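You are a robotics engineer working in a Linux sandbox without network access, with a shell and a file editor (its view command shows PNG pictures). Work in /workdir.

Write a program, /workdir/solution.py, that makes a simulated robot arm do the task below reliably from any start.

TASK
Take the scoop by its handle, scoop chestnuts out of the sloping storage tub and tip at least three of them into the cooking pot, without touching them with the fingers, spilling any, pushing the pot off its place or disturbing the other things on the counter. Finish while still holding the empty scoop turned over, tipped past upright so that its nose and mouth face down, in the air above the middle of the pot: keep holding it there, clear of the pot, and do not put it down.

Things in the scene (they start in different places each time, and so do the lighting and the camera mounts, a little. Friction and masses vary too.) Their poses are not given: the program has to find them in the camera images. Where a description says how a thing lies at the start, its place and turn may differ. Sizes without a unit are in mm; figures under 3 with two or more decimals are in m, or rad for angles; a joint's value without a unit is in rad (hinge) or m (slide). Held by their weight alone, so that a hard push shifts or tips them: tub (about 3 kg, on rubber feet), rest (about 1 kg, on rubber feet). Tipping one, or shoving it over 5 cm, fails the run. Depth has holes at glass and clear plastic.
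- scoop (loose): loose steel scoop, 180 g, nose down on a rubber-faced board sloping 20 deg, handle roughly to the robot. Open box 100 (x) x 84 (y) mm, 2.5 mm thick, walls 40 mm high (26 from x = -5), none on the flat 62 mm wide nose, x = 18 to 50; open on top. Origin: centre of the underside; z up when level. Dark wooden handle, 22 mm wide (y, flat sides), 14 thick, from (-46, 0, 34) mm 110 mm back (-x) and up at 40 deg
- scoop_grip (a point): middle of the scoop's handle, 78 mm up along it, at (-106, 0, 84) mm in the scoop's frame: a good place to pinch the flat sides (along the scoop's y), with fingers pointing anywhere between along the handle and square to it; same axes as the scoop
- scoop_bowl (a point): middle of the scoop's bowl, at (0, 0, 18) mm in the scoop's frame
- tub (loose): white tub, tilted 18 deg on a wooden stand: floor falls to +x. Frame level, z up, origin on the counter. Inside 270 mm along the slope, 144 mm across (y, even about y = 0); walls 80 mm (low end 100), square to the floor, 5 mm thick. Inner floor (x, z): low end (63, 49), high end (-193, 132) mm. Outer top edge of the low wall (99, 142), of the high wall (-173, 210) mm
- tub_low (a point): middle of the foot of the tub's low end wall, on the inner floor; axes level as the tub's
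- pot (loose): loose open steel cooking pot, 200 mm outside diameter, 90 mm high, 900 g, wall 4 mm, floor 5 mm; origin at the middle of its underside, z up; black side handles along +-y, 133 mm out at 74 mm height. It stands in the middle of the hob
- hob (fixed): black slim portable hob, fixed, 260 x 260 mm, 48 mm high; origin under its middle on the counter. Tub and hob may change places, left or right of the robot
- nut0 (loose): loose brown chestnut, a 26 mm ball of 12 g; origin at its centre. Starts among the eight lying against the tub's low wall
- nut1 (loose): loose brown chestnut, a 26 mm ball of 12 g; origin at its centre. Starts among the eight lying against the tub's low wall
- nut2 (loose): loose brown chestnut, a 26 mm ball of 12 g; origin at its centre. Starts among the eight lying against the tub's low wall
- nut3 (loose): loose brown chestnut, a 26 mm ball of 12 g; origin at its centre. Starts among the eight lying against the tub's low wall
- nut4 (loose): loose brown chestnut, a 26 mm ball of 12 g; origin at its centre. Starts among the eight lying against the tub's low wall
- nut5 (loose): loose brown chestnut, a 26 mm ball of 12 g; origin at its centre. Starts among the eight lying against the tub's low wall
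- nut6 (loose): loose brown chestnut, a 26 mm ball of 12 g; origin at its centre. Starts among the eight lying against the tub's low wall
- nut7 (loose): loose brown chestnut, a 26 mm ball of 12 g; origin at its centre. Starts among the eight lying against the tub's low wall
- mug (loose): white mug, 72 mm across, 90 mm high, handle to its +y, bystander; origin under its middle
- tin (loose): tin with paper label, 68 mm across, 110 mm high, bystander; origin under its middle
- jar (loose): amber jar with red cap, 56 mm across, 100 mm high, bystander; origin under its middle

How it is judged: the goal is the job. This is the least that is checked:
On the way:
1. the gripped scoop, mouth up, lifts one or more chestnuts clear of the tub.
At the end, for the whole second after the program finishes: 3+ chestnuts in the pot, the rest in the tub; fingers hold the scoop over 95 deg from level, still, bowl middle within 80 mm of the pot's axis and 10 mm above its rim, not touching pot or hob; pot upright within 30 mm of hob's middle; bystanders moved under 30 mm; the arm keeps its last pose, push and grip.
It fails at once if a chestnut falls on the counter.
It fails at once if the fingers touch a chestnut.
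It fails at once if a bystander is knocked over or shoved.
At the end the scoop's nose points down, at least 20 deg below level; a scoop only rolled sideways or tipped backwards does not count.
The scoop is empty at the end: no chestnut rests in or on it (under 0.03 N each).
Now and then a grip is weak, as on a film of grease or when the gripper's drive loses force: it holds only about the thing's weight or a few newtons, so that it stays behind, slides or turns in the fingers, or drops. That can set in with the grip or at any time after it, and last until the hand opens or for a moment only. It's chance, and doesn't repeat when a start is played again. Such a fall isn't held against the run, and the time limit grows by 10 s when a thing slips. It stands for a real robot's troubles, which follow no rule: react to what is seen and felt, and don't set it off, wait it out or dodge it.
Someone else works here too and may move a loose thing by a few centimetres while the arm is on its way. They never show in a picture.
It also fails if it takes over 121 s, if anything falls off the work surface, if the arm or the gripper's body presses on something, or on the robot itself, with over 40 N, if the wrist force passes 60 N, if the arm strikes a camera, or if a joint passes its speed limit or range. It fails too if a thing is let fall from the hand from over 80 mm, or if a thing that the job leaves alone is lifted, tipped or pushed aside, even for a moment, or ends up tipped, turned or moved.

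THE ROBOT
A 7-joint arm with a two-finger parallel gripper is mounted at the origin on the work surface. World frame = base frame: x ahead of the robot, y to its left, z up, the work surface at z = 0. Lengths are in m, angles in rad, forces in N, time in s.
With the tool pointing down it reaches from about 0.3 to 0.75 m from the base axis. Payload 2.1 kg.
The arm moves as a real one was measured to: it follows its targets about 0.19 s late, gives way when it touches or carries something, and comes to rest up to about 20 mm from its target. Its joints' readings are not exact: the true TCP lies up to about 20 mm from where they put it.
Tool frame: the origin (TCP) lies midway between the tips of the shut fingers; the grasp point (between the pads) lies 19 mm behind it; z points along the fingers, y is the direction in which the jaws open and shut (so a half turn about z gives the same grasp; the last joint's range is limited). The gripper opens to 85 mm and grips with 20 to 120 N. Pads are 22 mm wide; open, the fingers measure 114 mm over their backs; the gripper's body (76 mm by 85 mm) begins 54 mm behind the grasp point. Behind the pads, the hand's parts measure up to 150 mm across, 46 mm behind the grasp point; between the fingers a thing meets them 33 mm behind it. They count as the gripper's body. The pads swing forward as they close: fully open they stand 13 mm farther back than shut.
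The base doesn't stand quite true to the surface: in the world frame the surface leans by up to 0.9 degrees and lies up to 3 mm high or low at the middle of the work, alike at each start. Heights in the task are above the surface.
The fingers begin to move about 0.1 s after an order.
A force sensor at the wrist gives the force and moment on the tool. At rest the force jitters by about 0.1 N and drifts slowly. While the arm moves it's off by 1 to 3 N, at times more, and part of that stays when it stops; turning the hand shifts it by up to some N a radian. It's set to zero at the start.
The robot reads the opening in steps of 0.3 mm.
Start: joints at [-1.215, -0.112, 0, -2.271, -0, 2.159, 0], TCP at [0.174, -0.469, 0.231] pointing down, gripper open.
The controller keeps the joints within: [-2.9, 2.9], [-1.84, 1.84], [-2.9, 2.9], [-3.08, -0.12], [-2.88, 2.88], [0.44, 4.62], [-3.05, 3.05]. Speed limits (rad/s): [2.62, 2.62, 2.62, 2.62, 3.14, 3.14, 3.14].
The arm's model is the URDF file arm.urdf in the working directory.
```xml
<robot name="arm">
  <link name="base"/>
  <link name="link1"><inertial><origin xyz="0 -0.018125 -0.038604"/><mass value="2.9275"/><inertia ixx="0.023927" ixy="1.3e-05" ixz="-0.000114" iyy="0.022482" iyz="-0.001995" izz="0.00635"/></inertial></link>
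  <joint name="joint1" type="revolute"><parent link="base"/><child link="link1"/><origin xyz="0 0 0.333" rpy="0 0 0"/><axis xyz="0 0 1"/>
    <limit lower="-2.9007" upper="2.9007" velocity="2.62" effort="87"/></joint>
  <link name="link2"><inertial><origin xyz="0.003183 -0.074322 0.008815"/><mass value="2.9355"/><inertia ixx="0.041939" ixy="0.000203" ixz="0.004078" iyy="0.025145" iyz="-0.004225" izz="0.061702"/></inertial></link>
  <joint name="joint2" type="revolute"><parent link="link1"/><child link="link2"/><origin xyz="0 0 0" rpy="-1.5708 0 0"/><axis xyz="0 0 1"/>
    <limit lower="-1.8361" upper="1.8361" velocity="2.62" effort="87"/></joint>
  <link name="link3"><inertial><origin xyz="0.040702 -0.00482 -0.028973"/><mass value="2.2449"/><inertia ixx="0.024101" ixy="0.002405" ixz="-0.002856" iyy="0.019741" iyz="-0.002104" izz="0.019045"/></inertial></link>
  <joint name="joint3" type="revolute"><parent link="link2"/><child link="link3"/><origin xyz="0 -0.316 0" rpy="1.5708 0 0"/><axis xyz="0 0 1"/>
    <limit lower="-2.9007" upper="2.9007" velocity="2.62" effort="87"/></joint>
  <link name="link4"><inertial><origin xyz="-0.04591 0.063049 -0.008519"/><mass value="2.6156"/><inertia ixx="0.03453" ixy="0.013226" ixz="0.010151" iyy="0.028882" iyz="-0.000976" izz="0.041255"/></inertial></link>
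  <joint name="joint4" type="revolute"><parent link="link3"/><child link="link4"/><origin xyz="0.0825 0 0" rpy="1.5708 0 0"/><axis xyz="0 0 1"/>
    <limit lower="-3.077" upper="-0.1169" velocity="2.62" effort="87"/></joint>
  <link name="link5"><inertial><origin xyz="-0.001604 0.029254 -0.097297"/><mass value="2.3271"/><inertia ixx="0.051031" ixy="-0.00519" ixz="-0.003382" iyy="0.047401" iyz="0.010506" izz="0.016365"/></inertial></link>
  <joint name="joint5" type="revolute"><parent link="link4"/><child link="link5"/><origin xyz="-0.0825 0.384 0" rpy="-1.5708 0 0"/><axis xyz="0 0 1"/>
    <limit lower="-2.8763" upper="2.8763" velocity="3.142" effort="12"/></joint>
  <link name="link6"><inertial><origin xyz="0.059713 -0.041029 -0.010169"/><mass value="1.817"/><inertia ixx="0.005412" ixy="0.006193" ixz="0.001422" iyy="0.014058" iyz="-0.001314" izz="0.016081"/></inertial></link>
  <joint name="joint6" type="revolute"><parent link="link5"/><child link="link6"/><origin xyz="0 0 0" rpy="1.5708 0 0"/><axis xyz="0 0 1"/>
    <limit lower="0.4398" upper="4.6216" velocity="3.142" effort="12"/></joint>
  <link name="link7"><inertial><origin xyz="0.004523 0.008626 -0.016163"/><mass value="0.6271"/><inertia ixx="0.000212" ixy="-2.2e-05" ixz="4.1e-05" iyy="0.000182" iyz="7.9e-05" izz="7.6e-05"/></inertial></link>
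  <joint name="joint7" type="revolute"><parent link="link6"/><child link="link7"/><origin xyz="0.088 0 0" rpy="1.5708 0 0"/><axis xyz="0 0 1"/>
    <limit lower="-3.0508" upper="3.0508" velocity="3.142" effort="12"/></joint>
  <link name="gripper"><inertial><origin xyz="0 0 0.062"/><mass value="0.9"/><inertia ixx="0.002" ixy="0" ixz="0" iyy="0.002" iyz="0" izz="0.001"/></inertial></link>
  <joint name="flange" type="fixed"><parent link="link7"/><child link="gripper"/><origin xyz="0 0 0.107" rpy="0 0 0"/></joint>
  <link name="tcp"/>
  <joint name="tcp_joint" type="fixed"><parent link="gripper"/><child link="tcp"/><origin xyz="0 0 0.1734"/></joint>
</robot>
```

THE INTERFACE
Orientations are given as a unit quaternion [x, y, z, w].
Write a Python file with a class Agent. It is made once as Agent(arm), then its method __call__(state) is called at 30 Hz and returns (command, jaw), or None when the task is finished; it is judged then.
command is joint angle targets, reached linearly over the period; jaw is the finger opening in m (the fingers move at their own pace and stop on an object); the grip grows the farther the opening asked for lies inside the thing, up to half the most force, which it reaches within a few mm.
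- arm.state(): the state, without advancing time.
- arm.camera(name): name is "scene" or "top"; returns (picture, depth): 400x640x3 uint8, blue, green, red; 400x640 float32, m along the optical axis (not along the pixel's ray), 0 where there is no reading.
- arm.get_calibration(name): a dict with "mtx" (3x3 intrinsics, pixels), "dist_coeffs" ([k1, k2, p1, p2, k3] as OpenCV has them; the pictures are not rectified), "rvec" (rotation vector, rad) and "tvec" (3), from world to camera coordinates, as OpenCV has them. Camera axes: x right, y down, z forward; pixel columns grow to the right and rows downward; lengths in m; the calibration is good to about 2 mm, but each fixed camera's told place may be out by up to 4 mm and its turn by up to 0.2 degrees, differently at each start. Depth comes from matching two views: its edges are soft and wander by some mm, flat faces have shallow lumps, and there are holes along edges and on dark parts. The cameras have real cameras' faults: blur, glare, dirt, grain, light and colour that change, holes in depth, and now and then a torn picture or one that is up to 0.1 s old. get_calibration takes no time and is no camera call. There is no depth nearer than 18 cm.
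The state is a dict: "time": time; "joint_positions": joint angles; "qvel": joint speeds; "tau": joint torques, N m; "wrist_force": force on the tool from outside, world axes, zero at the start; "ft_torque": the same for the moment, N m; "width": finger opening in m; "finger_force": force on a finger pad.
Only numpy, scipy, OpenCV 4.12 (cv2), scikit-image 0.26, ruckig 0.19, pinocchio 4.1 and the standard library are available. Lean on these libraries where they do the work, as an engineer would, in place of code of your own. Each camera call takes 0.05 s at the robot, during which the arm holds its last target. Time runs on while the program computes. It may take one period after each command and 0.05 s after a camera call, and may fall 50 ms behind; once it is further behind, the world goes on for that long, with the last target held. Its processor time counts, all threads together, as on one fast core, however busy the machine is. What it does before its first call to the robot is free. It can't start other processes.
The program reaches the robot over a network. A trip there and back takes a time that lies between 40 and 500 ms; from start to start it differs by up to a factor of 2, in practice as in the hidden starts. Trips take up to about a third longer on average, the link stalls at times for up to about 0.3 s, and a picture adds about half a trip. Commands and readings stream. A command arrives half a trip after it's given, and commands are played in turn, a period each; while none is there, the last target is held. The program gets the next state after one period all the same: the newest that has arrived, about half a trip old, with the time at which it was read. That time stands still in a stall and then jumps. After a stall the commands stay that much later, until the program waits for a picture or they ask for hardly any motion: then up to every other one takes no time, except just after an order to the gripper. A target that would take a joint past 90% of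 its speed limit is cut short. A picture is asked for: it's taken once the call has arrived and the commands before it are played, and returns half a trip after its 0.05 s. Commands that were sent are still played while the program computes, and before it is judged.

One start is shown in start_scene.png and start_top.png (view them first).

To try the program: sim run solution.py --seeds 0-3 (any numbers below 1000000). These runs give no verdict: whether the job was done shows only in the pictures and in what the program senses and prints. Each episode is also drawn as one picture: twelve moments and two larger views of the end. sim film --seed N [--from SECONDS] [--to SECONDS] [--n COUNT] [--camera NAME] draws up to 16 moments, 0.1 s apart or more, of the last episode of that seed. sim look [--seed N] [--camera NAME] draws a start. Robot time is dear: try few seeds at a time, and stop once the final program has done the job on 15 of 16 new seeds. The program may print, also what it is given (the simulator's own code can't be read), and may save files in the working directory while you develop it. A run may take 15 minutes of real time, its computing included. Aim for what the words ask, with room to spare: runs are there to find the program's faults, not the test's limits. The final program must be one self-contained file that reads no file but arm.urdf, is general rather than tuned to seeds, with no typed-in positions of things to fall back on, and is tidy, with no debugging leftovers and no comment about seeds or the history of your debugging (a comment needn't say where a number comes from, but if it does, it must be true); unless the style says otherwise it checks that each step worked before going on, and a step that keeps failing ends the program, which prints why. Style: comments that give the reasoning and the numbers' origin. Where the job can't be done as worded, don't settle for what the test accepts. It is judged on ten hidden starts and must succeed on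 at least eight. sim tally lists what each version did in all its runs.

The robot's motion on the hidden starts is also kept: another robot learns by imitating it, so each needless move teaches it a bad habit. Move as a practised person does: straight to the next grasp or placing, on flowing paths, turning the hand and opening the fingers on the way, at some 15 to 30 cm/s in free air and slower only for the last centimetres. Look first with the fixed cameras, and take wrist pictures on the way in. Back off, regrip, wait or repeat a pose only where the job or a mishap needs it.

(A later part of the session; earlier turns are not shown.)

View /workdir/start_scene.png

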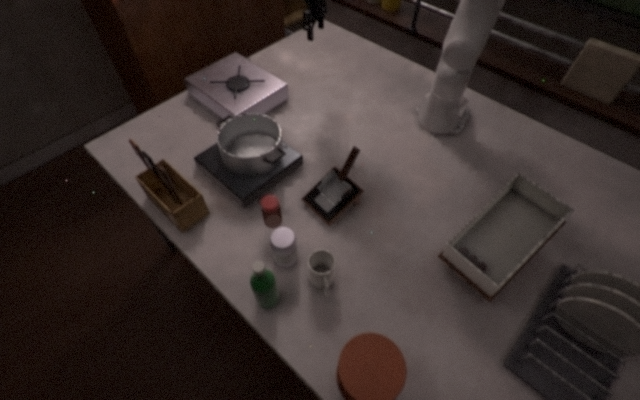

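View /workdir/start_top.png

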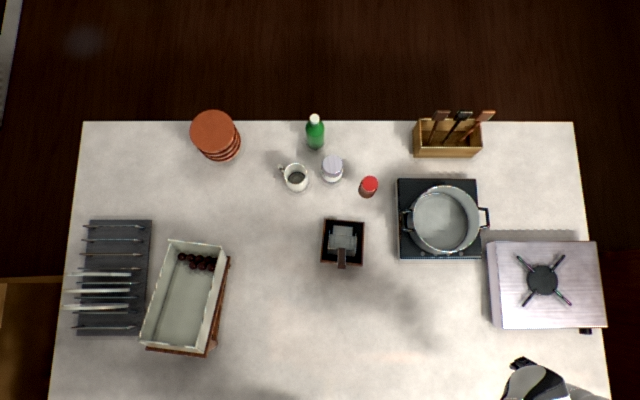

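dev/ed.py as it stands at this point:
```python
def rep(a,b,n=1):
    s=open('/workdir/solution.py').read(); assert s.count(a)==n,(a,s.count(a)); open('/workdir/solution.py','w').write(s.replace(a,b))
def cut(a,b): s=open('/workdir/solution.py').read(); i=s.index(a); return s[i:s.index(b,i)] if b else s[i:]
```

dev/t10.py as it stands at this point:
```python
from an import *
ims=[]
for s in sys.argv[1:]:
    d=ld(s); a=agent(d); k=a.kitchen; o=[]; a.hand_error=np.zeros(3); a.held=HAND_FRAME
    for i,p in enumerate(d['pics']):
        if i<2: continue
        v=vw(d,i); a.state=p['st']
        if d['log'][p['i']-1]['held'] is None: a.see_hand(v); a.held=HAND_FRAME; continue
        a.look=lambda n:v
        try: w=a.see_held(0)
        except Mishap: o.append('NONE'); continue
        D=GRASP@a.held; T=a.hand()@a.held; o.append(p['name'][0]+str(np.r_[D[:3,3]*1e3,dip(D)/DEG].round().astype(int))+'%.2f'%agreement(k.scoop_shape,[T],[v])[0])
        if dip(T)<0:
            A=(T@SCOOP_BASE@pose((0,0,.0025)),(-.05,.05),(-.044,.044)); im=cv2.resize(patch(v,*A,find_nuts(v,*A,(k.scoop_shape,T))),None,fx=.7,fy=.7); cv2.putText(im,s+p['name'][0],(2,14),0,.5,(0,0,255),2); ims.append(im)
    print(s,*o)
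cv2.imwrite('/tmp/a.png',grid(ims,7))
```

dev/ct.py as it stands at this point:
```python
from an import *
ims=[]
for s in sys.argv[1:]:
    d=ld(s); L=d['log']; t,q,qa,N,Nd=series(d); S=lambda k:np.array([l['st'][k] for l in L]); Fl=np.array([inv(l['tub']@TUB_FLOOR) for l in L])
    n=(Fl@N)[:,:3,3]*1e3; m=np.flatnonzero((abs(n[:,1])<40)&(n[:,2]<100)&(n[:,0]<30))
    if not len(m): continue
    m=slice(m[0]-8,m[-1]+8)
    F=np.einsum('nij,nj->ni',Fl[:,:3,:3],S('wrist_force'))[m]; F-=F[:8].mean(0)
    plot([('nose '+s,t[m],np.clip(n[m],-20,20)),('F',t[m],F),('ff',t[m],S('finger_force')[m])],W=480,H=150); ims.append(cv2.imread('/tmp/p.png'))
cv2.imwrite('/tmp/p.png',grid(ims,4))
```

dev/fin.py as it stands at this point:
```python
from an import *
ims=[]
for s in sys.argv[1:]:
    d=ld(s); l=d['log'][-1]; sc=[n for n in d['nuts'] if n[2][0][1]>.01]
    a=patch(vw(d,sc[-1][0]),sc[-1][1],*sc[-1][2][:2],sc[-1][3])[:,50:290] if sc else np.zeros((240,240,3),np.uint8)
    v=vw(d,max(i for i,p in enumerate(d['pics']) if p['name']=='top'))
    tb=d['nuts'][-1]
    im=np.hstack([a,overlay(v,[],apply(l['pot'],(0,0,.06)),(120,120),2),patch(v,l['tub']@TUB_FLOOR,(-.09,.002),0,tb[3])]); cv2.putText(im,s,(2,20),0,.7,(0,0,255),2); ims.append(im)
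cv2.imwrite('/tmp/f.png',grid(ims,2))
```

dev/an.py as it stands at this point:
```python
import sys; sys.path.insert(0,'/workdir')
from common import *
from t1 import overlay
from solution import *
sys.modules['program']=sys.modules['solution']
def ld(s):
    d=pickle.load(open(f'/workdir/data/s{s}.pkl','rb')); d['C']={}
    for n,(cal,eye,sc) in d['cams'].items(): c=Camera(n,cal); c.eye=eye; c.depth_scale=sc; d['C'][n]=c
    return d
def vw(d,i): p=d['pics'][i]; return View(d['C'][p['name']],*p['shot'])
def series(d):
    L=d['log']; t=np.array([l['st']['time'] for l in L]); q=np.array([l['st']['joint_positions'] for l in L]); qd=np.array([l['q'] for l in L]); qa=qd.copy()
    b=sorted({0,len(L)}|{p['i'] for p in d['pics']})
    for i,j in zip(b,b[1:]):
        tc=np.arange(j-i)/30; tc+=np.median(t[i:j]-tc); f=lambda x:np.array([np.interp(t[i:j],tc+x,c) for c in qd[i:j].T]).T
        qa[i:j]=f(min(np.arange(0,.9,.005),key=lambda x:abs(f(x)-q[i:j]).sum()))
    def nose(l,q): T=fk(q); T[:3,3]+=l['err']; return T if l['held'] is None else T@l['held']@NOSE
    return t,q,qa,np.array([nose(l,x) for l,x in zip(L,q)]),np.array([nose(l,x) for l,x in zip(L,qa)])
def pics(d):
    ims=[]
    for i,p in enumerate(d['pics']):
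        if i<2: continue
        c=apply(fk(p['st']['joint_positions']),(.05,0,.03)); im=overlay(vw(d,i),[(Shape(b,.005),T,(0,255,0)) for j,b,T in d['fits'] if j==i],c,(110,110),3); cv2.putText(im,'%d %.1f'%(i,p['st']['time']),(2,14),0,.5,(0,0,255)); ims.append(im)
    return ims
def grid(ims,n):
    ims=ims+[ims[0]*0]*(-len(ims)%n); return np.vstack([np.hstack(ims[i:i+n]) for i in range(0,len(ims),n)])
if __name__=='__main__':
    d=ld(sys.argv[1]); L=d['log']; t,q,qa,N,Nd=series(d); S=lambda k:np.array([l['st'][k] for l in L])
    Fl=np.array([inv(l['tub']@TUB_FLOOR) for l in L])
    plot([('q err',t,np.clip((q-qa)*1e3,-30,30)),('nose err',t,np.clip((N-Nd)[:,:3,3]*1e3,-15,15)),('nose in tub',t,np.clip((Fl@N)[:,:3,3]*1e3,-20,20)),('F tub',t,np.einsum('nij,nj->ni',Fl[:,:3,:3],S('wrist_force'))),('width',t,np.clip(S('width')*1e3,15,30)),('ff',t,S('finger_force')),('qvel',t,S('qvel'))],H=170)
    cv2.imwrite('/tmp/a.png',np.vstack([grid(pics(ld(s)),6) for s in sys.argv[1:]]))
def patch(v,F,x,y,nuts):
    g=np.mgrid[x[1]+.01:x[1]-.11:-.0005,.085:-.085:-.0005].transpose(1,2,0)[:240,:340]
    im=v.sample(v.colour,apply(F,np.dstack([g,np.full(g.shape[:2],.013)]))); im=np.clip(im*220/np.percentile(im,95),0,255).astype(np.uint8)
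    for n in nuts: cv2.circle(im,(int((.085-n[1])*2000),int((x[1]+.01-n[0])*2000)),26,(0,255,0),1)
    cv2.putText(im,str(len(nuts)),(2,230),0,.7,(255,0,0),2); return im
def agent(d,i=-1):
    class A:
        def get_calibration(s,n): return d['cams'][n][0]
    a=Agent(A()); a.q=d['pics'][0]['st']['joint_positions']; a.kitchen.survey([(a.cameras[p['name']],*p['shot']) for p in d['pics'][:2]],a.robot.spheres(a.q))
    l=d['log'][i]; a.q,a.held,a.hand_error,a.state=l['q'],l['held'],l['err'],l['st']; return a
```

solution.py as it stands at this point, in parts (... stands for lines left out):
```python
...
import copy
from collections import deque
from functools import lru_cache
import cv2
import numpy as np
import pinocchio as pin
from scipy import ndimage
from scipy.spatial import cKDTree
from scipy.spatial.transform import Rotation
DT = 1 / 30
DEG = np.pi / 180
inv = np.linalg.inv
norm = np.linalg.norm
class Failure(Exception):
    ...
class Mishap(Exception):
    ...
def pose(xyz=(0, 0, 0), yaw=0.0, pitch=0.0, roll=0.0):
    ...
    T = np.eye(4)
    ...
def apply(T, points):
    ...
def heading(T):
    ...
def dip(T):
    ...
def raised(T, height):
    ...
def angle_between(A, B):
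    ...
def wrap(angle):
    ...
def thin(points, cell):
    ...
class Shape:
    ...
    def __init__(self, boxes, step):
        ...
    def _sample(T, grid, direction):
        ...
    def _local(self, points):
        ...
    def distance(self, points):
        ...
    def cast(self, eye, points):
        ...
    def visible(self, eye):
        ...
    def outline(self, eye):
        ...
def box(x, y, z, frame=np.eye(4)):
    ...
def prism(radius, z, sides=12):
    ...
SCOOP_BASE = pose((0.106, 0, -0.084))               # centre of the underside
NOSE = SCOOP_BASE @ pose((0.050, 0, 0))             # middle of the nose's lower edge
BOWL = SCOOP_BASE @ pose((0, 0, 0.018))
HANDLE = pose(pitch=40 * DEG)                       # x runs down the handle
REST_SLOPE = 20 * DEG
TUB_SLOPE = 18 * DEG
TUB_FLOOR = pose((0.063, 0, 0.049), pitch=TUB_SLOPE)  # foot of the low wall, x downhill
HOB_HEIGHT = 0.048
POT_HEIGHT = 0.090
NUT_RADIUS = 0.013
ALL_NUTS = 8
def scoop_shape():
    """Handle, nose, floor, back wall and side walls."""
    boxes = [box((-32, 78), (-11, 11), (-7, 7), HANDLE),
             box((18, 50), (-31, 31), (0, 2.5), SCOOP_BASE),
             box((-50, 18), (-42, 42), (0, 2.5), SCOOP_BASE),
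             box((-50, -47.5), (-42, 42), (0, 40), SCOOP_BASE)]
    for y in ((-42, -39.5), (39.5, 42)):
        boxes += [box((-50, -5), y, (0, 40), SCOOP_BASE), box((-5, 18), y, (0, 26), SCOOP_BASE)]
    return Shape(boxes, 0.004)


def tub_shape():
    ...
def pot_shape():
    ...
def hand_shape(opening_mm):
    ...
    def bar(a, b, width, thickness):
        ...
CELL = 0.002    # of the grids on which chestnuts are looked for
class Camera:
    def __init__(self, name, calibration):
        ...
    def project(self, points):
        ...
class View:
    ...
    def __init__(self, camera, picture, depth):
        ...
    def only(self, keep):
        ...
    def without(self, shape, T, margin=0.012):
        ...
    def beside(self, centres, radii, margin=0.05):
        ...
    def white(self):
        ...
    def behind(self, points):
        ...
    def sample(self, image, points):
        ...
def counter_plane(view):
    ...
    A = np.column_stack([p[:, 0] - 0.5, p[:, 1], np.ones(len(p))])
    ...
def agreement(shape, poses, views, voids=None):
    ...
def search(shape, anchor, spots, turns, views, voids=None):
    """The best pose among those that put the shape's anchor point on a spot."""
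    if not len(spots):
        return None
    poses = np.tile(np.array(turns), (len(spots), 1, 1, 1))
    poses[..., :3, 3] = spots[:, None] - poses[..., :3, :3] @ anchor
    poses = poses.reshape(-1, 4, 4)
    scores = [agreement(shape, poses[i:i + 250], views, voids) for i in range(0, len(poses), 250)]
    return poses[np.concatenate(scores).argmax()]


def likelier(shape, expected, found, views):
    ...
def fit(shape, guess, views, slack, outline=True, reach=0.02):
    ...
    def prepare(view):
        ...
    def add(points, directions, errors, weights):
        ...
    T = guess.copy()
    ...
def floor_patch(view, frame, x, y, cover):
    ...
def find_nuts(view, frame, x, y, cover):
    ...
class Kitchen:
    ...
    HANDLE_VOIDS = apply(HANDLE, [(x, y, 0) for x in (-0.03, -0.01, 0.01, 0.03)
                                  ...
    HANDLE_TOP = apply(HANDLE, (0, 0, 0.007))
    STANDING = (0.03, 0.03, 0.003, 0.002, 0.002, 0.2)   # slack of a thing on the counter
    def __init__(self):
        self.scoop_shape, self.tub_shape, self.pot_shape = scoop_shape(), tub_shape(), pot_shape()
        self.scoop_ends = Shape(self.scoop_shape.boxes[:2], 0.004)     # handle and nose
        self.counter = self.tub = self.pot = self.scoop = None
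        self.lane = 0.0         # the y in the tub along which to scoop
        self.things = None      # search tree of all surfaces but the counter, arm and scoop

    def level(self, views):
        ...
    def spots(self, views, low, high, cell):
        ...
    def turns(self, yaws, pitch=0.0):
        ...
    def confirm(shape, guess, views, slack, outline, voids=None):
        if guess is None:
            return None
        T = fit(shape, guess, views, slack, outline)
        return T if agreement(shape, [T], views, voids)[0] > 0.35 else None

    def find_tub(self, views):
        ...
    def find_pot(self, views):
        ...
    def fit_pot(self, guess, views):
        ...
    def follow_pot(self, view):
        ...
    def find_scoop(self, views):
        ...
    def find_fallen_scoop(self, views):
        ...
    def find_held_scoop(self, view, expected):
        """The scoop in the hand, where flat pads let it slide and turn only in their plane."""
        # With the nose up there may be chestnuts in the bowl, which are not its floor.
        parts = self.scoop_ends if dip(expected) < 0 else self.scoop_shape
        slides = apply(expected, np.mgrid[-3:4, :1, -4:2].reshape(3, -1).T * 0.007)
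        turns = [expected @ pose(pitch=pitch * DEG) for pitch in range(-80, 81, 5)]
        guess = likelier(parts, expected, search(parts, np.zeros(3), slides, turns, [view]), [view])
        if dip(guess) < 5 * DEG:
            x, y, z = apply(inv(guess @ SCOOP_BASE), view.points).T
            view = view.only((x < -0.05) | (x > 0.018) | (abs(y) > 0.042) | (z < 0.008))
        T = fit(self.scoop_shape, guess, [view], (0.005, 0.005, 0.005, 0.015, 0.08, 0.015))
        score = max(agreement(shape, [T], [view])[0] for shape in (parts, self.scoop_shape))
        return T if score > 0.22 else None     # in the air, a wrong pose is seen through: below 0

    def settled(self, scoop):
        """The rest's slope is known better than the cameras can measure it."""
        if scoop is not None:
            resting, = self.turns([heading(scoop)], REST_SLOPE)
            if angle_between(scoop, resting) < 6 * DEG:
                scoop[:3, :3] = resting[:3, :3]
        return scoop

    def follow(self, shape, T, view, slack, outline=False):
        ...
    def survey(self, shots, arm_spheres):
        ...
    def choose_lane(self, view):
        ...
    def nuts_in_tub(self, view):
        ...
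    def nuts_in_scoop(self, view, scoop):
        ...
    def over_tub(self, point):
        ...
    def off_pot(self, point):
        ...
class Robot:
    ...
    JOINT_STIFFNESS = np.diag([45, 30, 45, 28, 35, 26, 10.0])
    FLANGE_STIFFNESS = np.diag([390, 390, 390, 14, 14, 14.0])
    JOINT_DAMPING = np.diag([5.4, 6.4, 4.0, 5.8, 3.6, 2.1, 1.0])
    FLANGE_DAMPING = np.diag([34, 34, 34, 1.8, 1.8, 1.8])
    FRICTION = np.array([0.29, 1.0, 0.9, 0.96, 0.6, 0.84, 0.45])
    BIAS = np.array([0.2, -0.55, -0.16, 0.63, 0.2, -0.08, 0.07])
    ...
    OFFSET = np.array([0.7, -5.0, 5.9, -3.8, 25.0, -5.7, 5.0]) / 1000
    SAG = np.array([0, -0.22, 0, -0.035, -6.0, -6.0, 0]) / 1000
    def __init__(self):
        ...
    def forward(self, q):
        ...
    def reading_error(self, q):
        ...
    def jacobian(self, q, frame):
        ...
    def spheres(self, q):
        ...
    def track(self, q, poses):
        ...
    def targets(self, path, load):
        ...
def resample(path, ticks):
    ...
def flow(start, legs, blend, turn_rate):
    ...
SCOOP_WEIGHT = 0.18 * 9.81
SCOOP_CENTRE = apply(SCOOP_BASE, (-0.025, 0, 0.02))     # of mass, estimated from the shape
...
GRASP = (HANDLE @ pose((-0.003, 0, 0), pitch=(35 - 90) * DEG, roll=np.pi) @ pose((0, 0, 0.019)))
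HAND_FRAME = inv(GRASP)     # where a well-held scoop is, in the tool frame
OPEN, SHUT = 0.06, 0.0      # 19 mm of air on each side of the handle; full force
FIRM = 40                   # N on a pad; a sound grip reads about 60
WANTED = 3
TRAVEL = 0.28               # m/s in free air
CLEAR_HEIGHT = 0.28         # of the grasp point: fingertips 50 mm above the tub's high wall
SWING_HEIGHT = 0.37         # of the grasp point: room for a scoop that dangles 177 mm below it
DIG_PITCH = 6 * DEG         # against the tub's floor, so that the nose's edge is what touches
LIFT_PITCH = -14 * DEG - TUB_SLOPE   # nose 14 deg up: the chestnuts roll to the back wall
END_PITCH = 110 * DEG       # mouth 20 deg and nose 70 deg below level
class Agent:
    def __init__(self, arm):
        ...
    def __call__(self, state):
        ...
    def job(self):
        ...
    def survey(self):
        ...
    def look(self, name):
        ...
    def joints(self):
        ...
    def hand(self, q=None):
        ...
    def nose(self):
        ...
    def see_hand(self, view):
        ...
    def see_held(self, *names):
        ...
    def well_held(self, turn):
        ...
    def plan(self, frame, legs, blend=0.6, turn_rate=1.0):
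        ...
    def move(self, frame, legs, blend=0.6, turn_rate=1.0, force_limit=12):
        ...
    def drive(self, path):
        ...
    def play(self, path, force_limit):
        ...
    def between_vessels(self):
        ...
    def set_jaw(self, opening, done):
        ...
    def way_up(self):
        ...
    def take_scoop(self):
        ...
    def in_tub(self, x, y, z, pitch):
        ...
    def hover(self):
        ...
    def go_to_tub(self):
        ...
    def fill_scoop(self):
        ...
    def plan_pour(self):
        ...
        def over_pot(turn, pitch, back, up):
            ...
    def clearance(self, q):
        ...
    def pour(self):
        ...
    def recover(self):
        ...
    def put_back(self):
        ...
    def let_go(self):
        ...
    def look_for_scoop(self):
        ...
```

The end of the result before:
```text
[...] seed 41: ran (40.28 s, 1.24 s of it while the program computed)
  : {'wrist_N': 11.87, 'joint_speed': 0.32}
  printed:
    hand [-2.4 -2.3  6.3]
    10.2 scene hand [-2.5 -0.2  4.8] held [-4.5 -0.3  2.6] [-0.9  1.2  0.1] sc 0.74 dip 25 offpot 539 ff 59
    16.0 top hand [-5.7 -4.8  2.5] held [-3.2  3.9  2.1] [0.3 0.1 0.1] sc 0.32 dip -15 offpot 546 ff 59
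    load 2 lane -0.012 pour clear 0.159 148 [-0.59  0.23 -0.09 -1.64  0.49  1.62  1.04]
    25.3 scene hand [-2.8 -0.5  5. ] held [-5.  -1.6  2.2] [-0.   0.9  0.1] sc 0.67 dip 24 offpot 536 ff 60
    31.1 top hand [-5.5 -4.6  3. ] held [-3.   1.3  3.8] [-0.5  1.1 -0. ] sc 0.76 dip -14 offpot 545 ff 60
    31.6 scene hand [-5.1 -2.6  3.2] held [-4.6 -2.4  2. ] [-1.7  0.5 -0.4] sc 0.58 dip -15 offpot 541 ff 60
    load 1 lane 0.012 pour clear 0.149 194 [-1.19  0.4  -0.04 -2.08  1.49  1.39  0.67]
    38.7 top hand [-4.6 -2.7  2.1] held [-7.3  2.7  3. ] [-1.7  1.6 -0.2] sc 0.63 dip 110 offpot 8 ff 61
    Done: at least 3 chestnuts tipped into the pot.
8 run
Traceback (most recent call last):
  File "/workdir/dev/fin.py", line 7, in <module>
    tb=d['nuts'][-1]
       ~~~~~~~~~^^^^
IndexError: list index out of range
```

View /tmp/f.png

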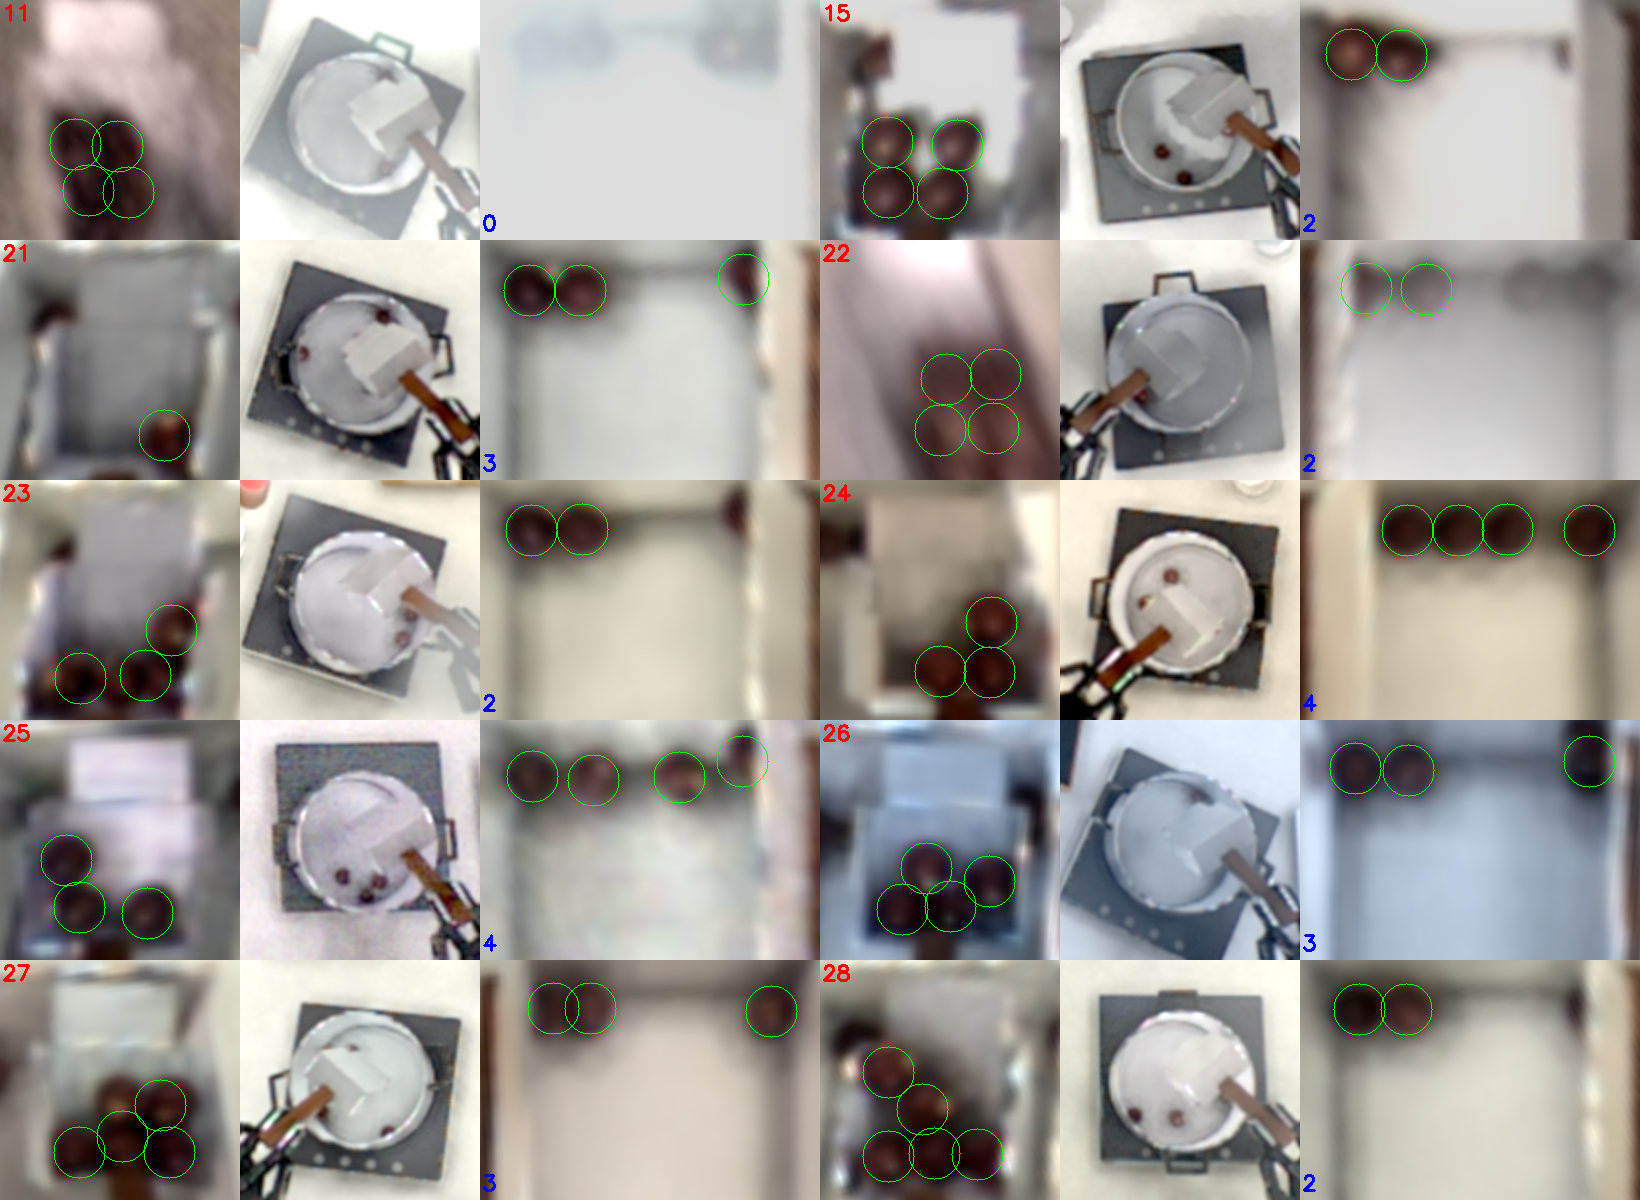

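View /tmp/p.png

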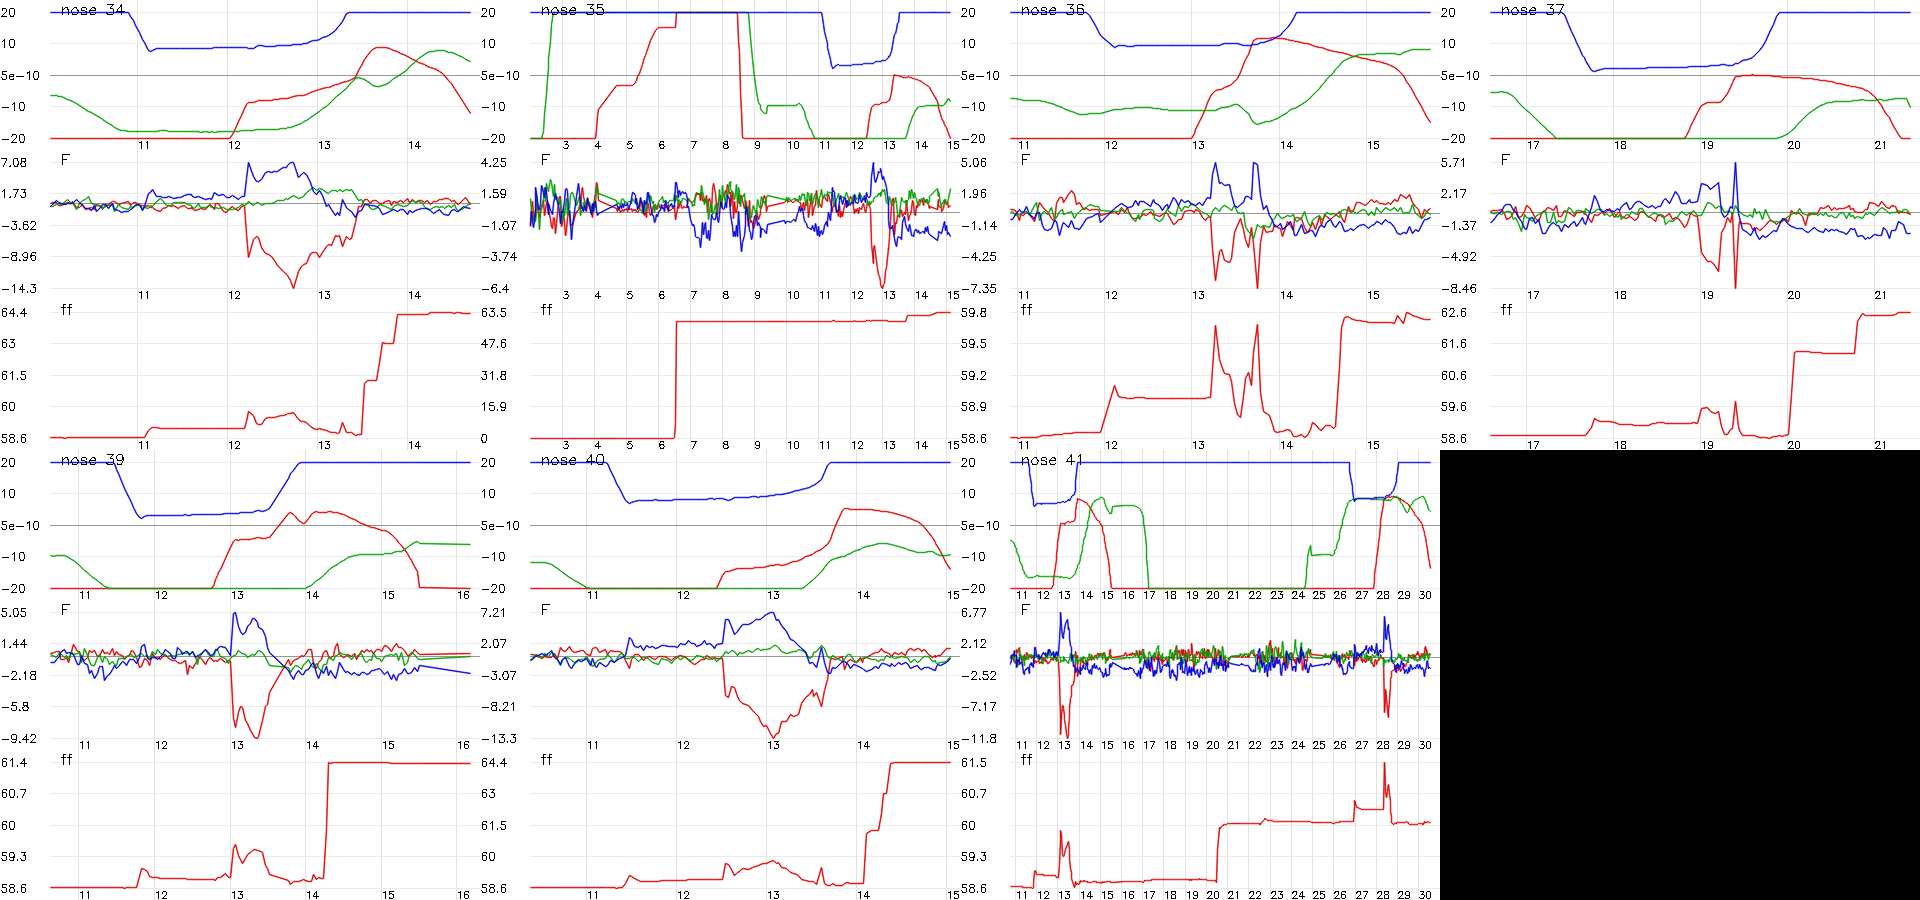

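```bash
cd /workdir/dev; export OMP_NUM_THREADS=1 OPENBLAS_NUM_THREADS=1; python - <<'E'
from ed import *
rep('''        self.scoop_ends = Shape(self.scoop_shape.boxes[:2], 0.004)     # handle and nose
''','''        bed = box((-48, 0), (-40, 40), (0, 16), SCOOP_BASE)     # half a chestnut deep
        self.laden_shape = Shape(self.scoop_shape.boxes + [bed], 0.004)
''')
rep("parts = self.scoop_ends if","shape = self.laden_shape if")
rep("likelier(parts, expected, search(parts,","likelier(shape, expected, search(shape,")
rep(cut("        score = max(agreement(shape","    def settled"),'''        return T if agreement(shape, [T], [view])[0] > 0.3 else None

''')
rep('''    """Handle, nose, floor, back wall and side walls."""''','''    """Handle, nose, floor, back wall and side walls."""''')
E
sed -i "s/tb=d\['nuts'\]\[-1\]/tb=(d['nuts'] or [[[]]*4])[-1]/" fin.py
sed -i "s/q=np.array(\[l\['st'\]\['joint_positions'\] for l in L\]); qd/R=Robot(); q=np.array([(x:=l['st']['joint_positions'])+R.reading_error(x) for l in L]); qd/" an.py
cd ..; python dev/t10.py 5 13 15 18 23 27 30 31 33 $(seq 34 41); python dev/ct.py $(seq 34 41)
cat > dev/t11.py <<'E'
from an import *
import inspect,solution,textwrap
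src=textwrap.dedent(inspect.getsource(Robot.track)).replace("                return None","                print(len(path),len(poses),'%.4f'%norm(error),q)")
exec(src,solution.__dict__); Robot.track=solution.track
a=agent(ld(38)); print(a.kitchen.tub[:3,3],heading(a.kitchen.tub)/DEG,a.q); a.forces.append(np.zeros(3)); next(a.fill_scoop())
T=np.array([np.r_[(t:=ld(s)['log'][0]['tub'])[:2,3],heading(t)/DEG] for s in list(range(29))+list(range(30,42))]); print(np.c_[T,norm(T[:,:2],axis=1),np.arctan2(T[:,1],T[:,0])/DEG][np.argsort(norm(T[:,:2],axis=1))][[0,1,2,3,4,5,-2,-1]],T.min(0),T.max(0))
E
python dev/t11.py
```

View /tmp/a.png

```text
5 s[ 4 -2  0  0]0.84 s[ 2  0 -3 -1]0.60 t[ 2 -3 -3 -2]0.34 t[-3  4  0  1]0.62
13 s[ 2 -1  0 -2]0.60 t[ 5 -7 -1 -3]0.35 t[-5  3  1 -2]0.73
15 s[ 3  0 -1 -2]0.80 t[ 6  0 -3 -1]0.46 t[ 1 -2 -2 -1]0.75
18 s[ 2  4 -3 -1]0.66 s[-1  5 -4 -1]0.48 t[ 7 -1  0  2]0.43
23 s[ 0 -3  1 -1]0.70 t[ 4 -3 -1 10]0.50 s[-1 -5  0  9]0.47 s[ 1 -1 -1 10]0.76 t[ 2 -1 -6  8]0.50 t[-2  0  0 12]0.60
27 s[ 1 -1  0  0]0.49 t[ 2 -4 -3 -1]0.38 t[-3  1 -1  1]0.68
30 s[ 0 -1  1  0]0.73 t[2 2 4 2]0.54 s[ 0 -2  1  0]0.51 s[1 2 1 2]0.84 t[ 1 -1  3  3]0.59 t[-2  0  2  2]0.74
31 s[ 8  2  0 -3]0.55 s[ 9  2 -3 -3]0.62 s[ 8  1  1 -2]0.52 s[ 7  0  4 -1]0.62 t[ 7 -3  0 -2]0.55 t[3 2 4 1]0.65
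33 s[-2  1  0 -2]0.54 t[ 2 -3  1  0]0.50 s[-4  0  4  0]0.61 s[ 1  1  1 -2]0.46 t[-4  2  0  0]0.69
34 s[-1  0  2  0]0.77 t[1 1 2 1]0.51 t[-7 -2  1  1]0.68
35 s[2 1 2 0]0.62 t[ 5  0 -1  2]0.42 t[-2  3  2  3]0.83
36 s[ 3 -2  0  0]0.74 t[ 1  2 -1  0]0.51 t[ 0 -1  0  2]0.69
37 s[ 2 -1 -9  0]0.56 s[-1  2  5  0]0.49 t[ 0 -1  1  1]0.52 t[-3  2  2  1]0.61
38 s[-2 -3  0  0]0.76
39 s[-1  0  2  1]0.60 t[-2 -1  0  0]0.47 t[-5  3  5  2]0.64
40 s[-1  1  0 -1]0.53 t[ 3 -2  4  3]0.45 t[-4  3  1  3]0.78
41 s[-5  0  3  1]0.74 t[-3  4  2  0]0.32 t[-6  4  9  2]0.41 s[-5 -2  3  1]0.70 t[-2  1  5  2]0.75 s[-7 -5 -1 -1]0.56 t[-8  2  2  1]0.66
[ 0.45  0.16 -0.  ] 4.73040478068328 [-0.04 -0.54  0.37 -2.43  0.22  1.77  0.13]
Traceback (most recent call last):
  File "/workdir/dev/t11.py", line 5, in <module>
    a=agent(ld(38)); print(a.kitchen.tub[:3,3],heading(a.kitchen.tub)/DEG,a.q); a.forces.append(np.zeros(3)); next(a.fill_scoop())
                                                                                                              ~~~~^^^^^^^^^^^^^^^^
  File "/workdir/solution.py", line 1040, in fill_scoop
    yield from self.move(self.held @ NOSE, [(self.in_tub(*key), speed) for key, speed in stroke],
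  File "/workdir/solution.py", line 895, in move
    raise Failure("the next move is out of the arm's reach")
solution.Failure: the next move is out of the arm's reach
```

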